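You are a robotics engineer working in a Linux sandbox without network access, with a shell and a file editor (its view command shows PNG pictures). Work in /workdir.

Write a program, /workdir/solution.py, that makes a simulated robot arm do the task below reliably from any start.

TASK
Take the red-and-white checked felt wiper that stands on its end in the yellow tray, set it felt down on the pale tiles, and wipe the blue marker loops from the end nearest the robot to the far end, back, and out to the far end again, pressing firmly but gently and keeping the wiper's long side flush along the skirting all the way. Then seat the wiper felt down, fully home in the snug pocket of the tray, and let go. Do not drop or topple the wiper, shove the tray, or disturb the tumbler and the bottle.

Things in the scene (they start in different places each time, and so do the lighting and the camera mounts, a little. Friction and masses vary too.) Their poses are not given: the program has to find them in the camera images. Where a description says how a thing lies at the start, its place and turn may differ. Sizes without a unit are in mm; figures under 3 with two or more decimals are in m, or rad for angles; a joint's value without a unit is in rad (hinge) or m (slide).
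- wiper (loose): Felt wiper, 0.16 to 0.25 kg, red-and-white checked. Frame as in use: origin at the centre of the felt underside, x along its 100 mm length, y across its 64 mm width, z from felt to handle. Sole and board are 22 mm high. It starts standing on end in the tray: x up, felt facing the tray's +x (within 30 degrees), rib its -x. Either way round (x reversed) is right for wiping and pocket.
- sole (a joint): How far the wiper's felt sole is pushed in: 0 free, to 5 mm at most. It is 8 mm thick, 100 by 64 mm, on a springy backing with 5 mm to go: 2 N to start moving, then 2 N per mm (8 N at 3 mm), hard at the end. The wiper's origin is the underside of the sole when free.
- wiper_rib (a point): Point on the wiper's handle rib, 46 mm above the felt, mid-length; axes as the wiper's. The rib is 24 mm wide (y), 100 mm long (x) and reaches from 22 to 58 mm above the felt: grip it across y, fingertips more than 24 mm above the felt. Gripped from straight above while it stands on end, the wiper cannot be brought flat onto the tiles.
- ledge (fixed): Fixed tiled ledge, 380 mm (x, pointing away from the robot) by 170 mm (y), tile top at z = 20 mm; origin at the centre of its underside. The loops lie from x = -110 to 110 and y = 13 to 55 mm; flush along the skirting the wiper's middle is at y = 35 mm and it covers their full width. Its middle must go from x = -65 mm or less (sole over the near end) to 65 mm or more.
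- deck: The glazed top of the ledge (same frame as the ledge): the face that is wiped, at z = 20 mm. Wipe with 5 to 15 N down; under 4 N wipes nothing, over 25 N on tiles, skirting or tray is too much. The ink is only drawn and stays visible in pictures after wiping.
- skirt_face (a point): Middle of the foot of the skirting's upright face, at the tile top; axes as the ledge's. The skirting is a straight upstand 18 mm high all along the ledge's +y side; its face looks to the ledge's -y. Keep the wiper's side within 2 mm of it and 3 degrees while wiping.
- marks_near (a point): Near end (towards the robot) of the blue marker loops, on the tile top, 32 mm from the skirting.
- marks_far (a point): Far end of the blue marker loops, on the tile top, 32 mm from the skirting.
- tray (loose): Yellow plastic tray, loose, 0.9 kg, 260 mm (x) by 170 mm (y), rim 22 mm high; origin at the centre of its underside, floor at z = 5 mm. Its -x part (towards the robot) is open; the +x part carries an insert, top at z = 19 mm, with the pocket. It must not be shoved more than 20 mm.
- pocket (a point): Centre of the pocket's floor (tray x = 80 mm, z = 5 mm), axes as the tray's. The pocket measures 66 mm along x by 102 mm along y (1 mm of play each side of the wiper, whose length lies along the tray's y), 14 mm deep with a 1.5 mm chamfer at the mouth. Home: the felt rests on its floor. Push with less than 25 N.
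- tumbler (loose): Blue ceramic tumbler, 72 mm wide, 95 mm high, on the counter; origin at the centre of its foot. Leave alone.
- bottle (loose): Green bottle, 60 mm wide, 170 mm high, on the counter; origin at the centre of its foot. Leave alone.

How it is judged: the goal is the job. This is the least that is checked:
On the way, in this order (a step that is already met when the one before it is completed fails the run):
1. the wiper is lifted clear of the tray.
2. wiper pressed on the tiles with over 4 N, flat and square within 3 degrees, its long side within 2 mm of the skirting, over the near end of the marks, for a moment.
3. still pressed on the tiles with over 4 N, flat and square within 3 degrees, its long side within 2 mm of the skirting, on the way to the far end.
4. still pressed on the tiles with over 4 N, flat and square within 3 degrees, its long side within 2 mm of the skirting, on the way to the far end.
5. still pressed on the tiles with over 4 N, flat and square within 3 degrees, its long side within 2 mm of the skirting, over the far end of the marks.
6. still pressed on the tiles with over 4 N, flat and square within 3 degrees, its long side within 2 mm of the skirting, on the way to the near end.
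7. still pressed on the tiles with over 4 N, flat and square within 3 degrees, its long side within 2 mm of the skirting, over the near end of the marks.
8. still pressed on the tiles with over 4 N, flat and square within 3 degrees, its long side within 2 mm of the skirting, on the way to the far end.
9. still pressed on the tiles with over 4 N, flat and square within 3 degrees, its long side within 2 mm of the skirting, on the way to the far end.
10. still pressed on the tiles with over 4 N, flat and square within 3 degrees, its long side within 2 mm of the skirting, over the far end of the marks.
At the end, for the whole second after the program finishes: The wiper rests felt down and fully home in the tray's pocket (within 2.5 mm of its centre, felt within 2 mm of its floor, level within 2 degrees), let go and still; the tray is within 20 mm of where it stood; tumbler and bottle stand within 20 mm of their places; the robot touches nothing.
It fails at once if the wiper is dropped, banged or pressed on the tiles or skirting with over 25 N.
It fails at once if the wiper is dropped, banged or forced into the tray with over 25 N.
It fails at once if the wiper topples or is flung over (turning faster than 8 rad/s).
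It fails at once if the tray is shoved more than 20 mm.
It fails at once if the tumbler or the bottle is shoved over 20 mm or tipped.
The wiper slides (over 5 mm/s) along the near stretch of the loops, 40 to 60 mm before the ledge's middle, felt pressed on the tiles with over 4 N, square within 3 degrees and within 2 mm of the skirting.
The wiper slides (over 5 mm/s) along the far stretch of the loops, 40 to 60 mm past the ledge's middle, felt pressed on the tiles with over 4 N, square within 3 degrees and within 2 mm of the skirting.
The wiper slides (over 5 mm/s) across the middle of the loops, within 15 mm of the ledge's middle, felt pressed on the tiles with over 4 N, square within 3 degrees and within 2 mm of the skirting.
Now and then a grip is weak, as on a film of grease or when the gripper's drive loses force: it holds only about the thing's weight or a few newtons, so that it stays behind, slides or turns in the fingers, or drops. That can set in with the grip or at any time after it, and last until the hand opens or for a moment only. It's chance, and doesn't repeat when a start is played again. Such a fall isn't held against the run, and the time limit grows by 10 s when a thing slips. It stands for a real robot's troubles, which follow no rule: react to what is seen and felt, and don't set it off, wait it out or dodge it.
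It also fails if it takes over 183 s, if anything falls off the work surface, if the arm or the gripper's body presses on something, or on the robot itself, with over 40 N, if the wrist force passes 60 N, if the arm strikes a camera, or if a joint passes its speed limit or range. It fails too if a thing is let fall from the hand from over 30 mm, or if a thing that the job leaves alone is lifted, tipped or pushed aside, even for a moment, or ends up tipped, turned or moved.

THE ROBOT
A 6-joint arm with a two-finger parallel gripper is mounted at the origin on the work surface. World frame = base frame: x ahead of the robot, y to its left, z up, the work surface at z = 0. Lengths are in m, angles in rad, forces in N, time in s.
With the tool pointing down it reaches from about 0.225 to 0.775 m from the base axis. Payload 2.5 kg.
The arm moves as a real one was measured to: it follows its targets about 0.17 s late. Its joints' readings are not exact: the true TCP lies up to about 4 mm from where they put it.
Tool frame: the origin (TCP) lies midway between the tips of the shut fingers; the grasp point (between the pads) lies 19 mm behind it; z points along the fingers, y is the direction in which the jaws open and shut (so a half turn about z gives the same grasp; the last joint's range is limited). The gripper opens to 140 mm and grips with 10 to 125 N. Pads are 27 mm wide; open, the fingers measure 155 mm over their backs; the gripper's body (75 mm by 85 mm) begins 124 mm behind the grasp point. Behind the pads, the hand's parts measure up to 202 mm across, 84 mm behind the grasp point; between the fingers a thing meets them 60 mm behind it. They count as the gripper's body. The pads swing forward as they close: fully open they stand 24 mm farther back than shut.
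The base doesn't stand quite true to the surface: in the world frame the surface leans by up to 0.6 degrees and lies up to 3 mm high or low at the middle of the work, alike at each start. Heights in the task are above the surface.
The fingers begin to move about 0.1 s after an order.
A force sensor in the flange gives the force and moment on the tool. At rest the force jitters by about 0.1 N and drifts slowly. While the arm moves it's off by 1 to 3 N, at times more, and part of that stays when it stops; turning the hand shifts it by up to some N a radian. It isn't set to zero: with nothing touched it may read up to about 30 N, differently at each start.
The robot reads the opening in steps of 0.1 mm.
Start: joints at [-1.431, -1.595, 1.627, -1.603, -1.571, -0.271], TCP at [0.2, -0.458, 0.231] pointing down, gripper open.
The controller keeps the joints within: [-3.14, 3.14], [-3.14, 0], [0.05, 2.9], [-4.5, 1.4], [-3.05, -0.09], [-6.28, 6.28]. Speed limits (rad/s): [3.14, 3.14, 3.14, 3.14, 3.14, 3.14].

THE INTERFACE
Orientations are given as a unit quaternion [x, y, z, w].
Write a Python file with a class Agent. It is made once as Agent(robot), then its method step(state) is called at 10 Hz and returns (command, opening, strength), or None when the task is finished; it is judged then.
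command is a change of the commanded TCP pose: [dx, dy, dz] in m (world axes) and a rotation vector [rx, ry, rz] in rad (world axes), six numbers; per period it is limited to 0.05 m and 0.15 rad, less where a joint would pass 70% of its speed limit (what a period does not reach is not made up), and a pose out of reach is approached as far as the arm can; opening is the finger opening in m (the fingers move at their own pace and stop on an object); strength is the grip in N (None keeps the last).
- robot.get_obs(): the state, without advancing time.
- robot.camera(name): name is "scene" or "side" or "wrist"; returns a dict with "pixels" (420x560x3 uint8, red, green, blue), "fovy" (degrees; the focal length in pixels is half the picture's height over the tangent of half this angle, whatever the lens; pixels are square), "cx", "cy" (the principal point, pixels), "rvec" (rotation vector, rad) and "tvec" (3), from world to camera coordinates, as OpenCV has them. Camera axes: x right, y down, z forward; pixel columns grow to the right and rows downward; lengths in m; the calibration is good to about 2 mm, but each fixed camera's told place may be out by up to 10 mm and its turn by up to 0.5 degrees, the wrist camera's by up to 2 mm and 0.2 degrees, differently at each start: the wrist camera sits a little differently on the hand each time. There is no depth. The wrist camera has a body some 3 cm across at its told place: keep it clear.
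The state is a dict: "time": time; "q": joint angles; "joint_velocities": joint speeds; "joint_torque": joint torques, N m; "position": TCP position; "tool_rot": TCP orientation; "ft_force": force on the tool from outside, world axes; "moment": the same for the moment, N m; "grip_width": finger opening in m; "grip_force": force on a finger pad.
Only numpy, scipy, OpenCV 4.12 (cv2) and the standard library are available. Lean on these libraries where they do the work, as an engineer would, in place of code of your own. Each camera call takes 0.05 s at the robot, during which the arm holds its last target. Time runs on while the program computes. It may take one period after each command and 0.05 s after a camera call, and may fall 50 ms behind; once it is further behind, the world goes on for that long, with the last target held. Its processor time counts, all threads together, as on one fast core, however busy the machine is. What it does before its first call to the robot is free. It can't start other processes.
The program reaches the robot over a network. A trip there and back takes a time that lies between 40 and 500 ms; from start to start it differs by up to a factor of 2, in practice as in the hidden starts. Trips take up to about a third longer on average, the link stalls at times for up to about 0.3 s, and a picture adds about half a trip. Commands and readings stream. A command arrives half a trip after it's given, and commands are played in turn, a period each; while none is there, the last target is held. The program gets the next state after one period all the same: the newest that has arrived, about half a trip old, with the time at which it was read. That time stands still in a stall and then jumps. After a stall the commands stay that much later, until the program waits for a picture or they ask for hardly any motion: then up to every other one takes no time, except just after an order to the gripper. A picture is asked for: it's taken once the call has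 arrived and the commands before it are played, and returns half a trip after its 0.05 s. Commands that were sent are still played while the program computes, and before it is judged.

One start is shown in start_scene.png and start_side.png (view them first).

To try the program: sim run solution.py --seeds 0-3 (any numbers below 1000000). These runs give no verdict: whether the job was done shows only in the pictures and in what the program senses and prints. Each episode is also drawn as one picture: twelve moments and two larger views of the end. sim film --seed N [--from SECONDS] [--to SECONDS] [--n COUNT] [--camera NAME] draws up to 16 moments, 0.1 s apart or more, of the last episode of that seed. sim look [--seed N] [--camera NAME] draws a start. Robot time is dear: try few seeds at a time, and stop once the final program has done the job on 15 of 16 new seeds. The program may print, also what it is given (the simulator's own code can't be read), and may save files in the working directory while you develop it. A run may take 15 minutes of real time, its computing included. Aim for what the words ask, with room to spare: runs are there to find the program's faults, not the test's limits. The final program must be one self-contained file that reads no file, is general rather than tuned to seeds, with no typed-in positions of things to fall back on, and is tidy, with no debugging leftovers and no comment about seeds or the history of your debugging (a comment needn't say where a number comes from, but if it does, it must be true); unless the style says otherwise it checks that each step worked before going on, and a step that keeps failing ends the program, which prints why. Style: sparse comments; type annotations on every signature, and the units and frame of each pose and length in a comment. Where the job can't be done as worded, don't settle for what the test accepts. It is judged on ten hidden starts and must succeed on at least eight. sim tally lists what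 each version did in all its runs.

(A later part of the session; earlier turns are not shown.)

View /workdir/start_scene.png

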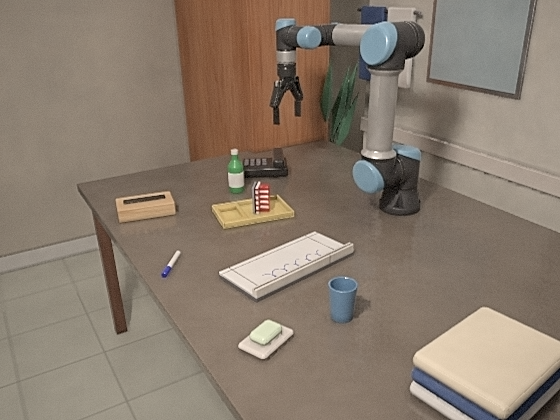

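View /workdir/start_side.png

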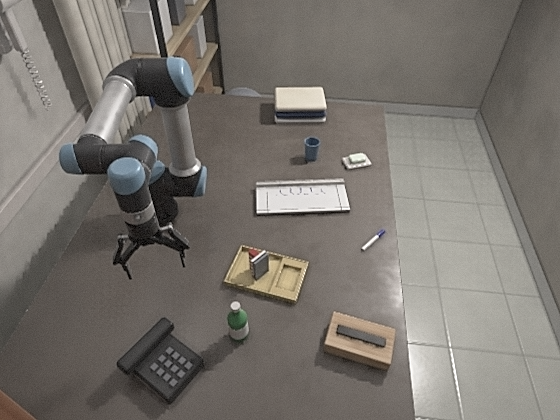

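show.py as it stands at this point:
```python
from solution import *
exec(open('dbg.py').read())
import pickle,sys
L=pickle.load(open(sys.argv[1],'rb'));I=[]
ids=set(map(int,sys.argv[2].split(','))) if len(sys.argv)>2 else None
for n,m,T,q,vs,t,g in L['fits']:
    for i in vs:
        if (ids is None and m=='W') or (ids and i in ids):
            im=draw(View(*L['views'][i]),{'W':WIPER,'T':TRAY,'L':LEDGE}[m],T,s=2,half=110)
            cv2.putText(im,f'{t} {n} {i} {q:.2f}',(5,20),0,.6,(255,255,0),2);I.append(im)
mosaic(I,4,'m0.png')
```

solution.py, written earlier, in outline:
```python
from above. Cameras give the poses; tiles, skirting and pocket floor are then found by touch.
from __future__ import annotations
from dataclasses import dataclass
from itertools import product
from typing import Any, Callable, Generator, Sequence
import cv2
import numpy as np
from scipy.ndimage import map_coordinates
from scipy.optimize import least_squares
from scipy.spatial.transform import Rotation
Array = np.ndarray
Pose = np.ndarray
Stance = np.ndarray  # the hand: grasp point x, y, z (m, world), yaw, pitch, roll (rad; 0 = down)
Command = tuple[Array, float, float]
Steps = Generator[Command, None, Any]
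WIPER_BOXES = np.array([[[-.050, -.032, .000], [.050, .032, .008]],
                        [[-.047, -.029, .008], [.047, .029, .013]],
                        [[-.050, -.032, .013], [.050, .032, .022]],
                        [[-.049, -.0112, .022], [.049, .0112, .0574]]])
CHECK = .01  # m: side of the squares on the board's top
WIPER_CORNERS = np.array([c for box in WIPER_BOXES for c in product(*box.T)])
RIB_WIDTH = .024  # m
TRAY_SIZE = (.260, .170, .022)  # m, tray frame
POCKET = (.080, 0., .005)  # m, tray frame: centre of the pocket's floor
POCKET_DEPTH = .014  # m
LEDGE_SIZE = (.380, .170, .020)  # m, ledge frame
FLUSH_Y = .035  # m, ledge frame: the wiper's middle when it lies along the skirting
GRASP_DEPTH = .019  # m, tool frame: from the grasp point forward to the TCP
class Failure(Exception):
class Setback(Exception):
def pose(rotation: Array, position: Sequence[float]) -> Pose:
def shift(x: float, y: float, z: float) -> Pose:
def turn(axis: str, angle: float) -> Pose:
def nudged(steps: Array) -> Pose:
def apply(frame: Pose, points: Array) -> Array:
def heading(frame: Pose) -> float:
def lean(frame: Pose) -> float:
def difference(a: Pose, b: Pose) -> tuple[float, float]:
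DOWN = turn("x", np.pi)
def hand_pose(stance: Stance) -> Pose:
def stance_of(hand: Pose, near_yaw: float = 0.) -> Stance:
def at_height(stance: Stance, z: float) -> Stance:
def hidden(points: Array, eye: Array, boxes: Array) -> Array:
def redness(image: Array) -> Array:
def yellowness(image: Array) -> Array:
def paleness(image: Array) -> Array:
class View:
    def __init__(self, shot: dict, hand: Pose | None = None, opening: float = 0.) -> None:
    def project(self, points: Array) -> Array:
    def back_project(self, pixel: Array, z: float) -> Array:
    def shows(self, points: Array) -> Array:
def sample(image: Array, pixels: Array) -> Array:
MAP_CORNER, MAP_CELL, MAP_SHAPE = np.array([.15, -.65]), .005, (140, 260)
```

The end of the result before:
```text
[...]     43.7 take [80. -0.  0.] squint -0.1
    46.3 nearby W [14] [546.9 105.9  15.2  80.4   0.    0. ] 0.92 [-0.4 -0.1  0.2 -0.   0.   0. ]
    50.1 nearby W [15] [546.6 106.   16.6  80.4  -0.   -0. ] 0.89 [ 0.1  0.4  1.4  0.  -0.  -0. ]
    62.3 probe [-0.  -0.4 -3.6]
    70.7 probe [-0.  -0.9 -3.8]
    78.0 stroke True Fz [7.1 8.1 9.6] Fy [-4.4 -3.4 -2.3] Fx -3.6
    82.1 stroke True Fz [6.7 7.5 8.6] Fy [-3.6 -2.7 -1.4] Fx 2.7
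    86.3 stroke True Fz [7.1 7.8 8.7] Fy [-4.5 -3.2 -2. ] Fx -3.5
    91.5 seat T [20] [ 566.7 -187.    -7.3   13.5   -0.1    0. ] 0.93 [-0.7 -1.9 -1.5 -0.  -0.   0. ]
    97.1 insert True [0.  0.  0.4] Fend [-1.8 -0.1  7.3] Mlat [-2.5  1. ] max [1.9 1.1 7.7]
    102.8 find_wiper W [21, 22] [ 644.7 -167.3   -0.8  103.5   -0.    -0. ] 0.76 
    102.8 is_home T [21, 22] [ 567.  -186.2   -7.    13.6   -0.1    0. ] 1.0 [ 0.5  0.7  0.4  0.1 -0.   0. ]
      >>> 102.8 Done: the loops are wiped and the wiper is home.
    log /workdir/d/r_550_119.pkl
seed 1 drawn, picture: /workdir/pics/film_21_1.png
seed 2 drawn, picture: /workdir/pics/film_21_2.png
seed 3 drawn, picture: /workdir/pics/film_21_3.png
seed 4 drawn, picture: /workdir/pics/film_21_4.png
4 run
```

```bash
cd /workdir; python3 show.py d/r_508_-279.pkl 9,10,11,12,13; cp m0.png m1.png; python3 show.py d/r_550_119.pkl 9,10,11,15;python3 -c "
import cv2,numpy as np;cv2.imwrite('m0.png',np.vstack([cv2.imread('m1.png'),cv2.imread('m0.png')]))"; python3 plot.py d/r_508_-279.pkl 46 82
```

View /workdir/m0.png

View /workdir/m2.png

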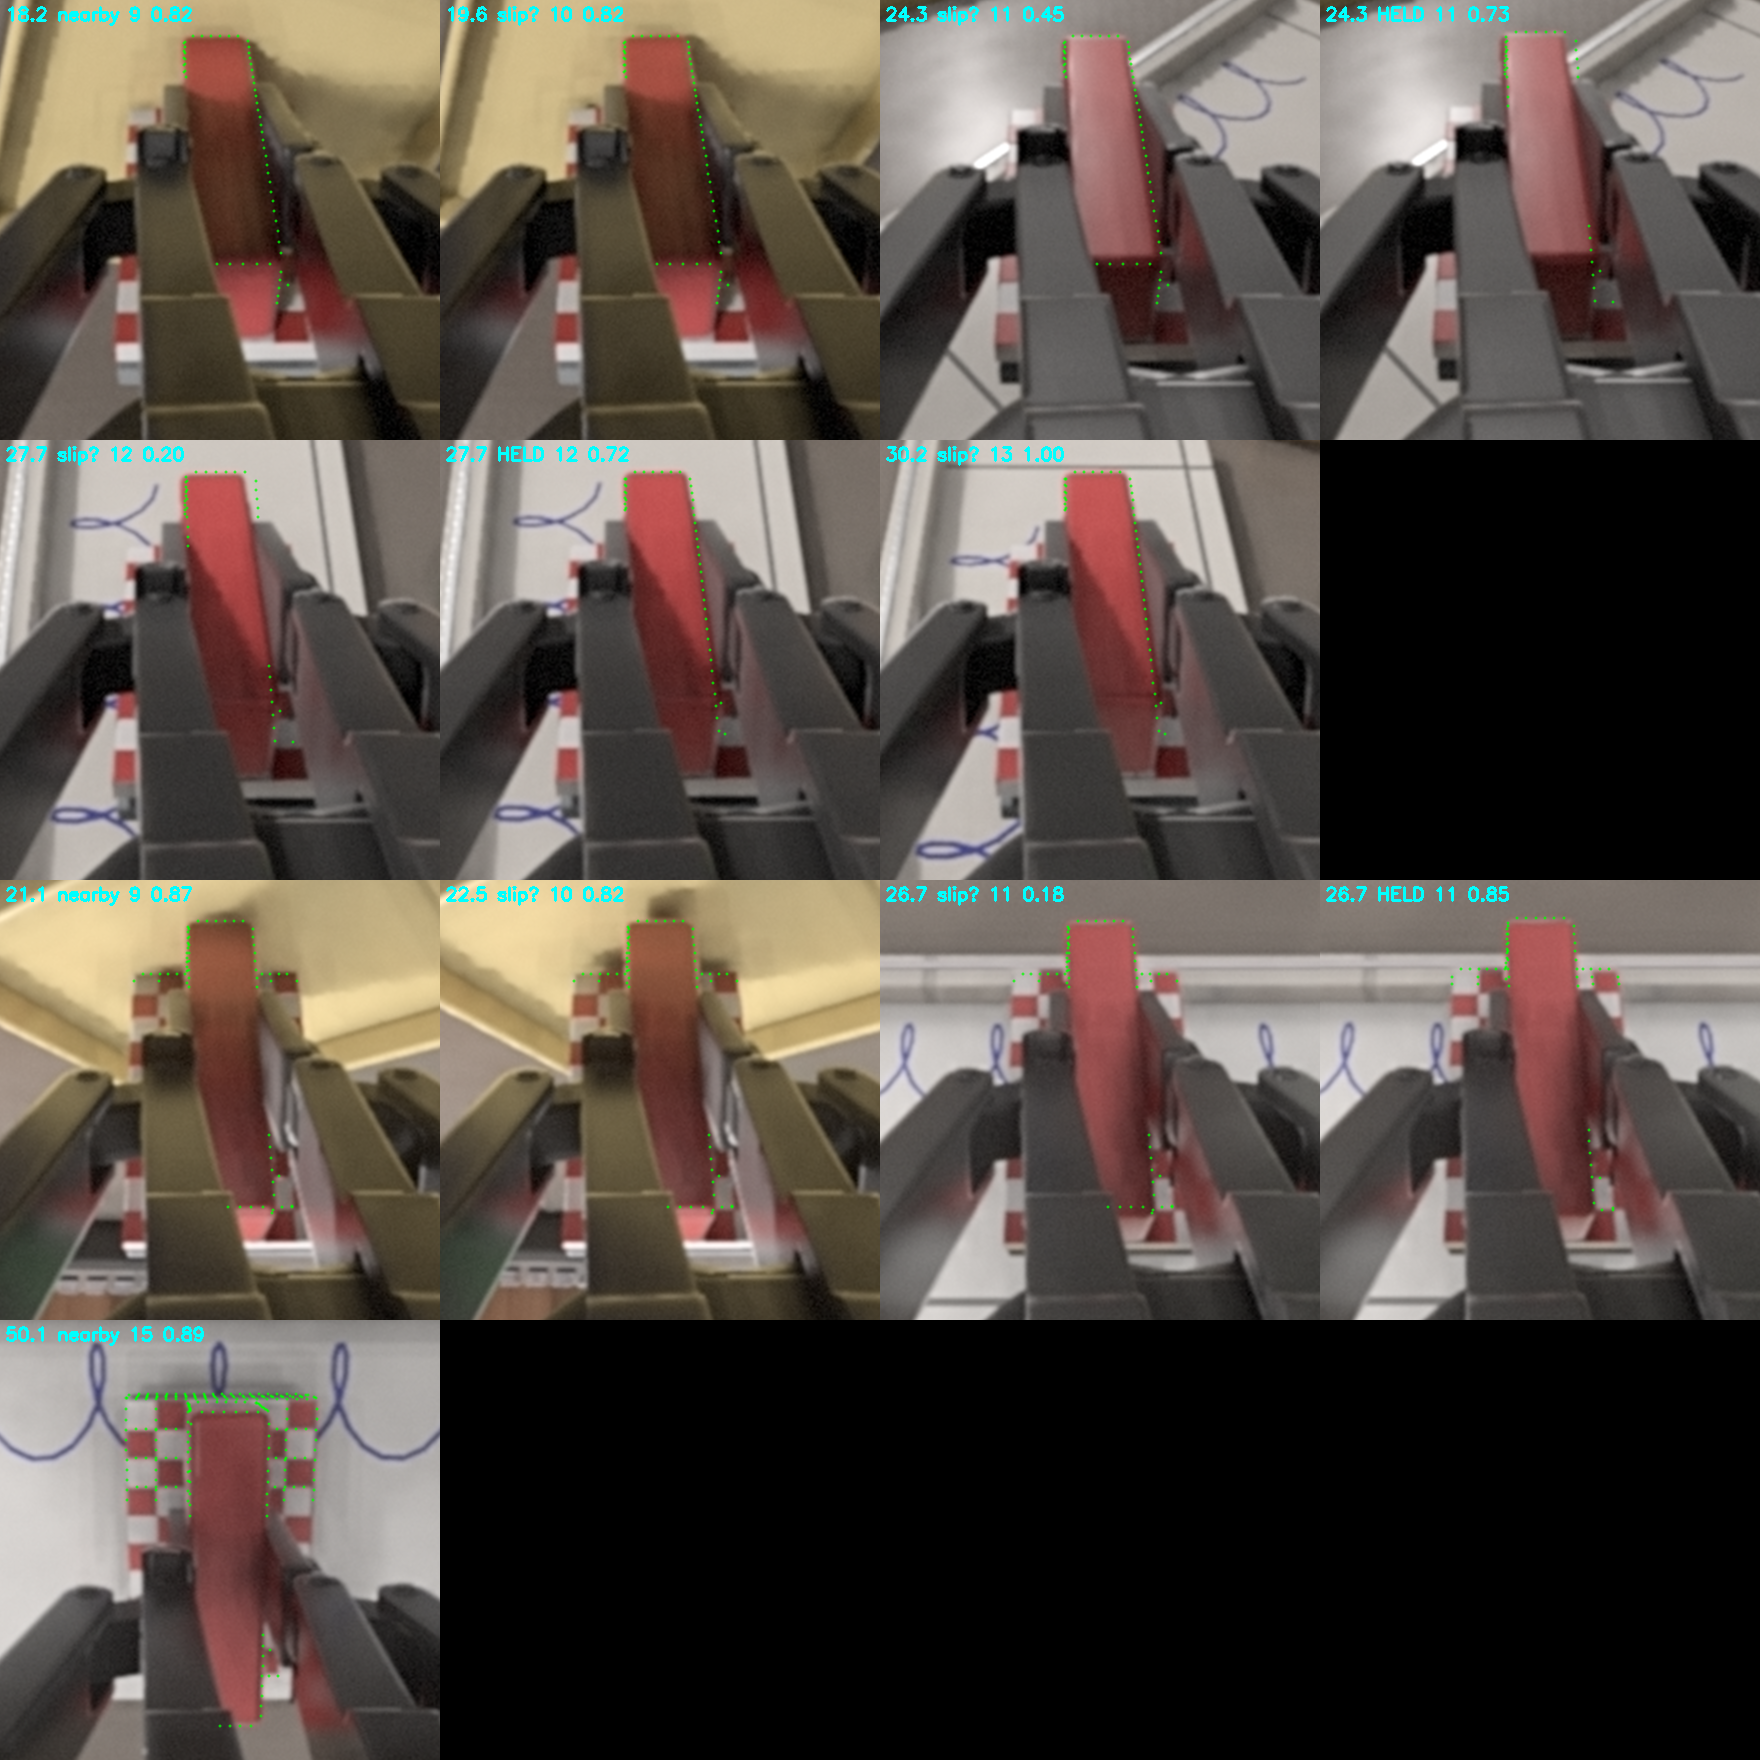

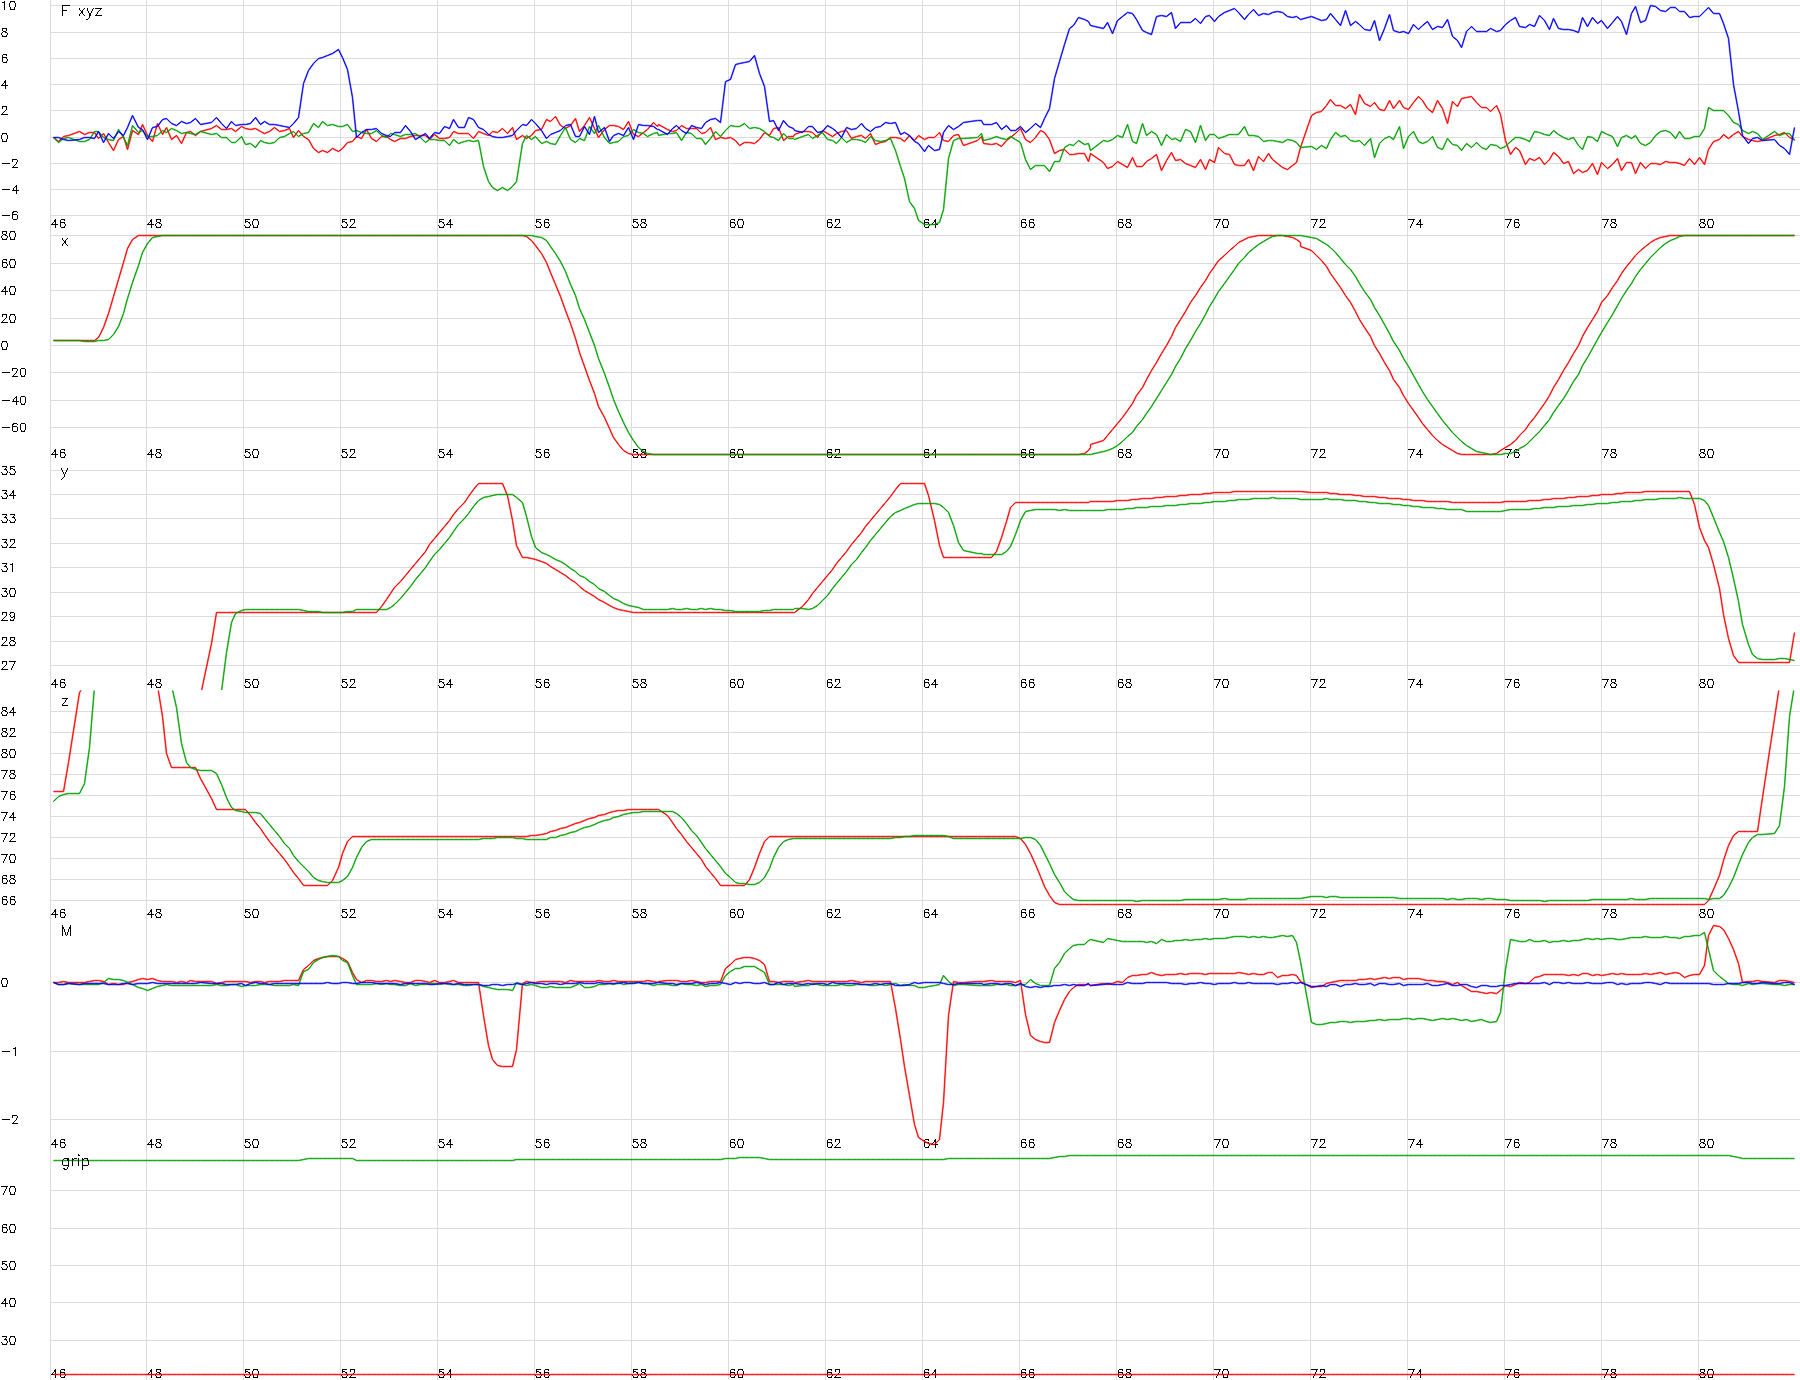

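```bash
cd /workdir; cat > v14.py <<'E'
from solution import *
exec(open('dbg.py').read())
import pickle,sys
np.set_printoptions(precision=1)
for f in ('d/r_508_-279.pkl','d/r_471_259.pkl'):
  L=pickle.load(open(f,'rb'))
  for n,m,T,q,vs,t,g in L['fits']:
    v=View(*L['views'][vs[0]])
    if n=='nearby': ref=cross_edges(v,T)
    if n=='slip?' and t>44:
        c=cross_edges(v,T)-ref;k=np.abs(ref)<1.5;P=CROSS_EDGES.points[k]*1000;c=c[k]
        print(t,round(q,2),{(int(round(x)),int(round(z))):(int(((P[:,0]==x)&(P[:,2]==z)).sum()),float(np.nanmedian(c[(P[:,0]==x)&(P[:,2]==z)]).round(1))) for x,z in set(map(tuple,P[:,[0,2]]))})
E
python3 v14.py; python3 show.py d/r_508_-279.pkl 17,21,22
```

View /workdir/m0.png

```text
46.5 0.93 {(-49, 57): (4, 0.0), (-50, 22): (1, -0.1), (50, 13): (13, -0.1), (49, 22): (5, -0.1), (50, 22): (11, -0.0), (40, 22): (6, -0.0), (30, 22): (8, -0.0), (49, 57): (6, 0.0), (20, 22): (7, 0.0)}
49.2 0.95 {(-49, 57): (4, -0.1), (-50, 22): (1, -0.1), (50, 13): (13, -0.0), (49, 22): (5, -0.2), (50, 22): (11, 0.1), (40, 22): (6, -0.0), (30, 22): (8, 0.0), (49, 57): (6, -0.0), (20, 22): (7, -0.0)}
65.0 0.85 {(-49, 57): (4, 0.0), (-50, 22): (1, 1.9), (50, 13): (13, 1.0), (49, 22): (5, -0.0), (50, 22): (11, -0.0), (40, 22): (6, 0.0), (30, 22): (8, 0.0), (49, 57): (6, -0.0), (20, 22): (7, -0.0)}
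81.5 0.92 {(-49, 57): (4, -0.1), (-50, 22): (1, -0.0), (50, 13): (13, 0.0), (49, 22): (5, 0.0), (50, 22): (11, 0.1), (40, 22): (6, -0.0), (30, 22): (8, -0.0), (49, 57): (6, -0.0), (20, 22): (7, 0.0)}
85.4 0.64 {(-49, 57): (4, -0.3), (-50, 22): (1, 2.6), (50, 13): (13, 0.0), (49, 22): (5, -4.1), (50, 22): (11, -2.0), (40, 22): (6, 0.1), (30, 22): (8, 0.0), (49, 57): (6, -0.2), (20, 22): (7, 0.0)}
44.8 0.96 {(-49, 57): (4, -0.0), (49, 22): (5, 0.0), (50, 22): (9, -0.1), (40, 22): (8, -0.0), (30, 22): (8, 0.0), (49, 57): (6, 0.0), (20, 22): (8, 0.1)}
47.4 0.96 {(-49, 57): (4, 0.2), (49, 22): (5, 0.1), (50, 22): (9, -0.3), (40, 22): (8, 0.0), (30, 22): (8, 0.1), (49, 57): (6, -0.0), (20, 22): (8, 0.0)}
64.2 0.92 {(-49, 57): (4, -0.0), (49, 22): (5, 0.0), (50, 22): (9, -0.5), (40, 22): (8, 0.0), (30, 22): (8, 0.1), (49, 57): (6, 0.0), (20, 22): (8, -0.0)}
80.4 0.94 {(-49, 57): (4, -0.1), (49, 22): (5, 0.0), (50, 22): (9, -0.6), (40, 22): (8, 0.0), (30, 22): (8, -0.1), (49, 57): (6, -0.0), (20, 22): (8, 0.0)}
84.3 0.73 {(-49, 57): (4, 1.7), (49, 22): (5, -3.3), (50, 22): (9, -0.1), (40, 22): (8, -0.0), (30, 22): (8, -0.1), (49, 57): (6, 1.1), (20, 22): (8, 0.1)}
```

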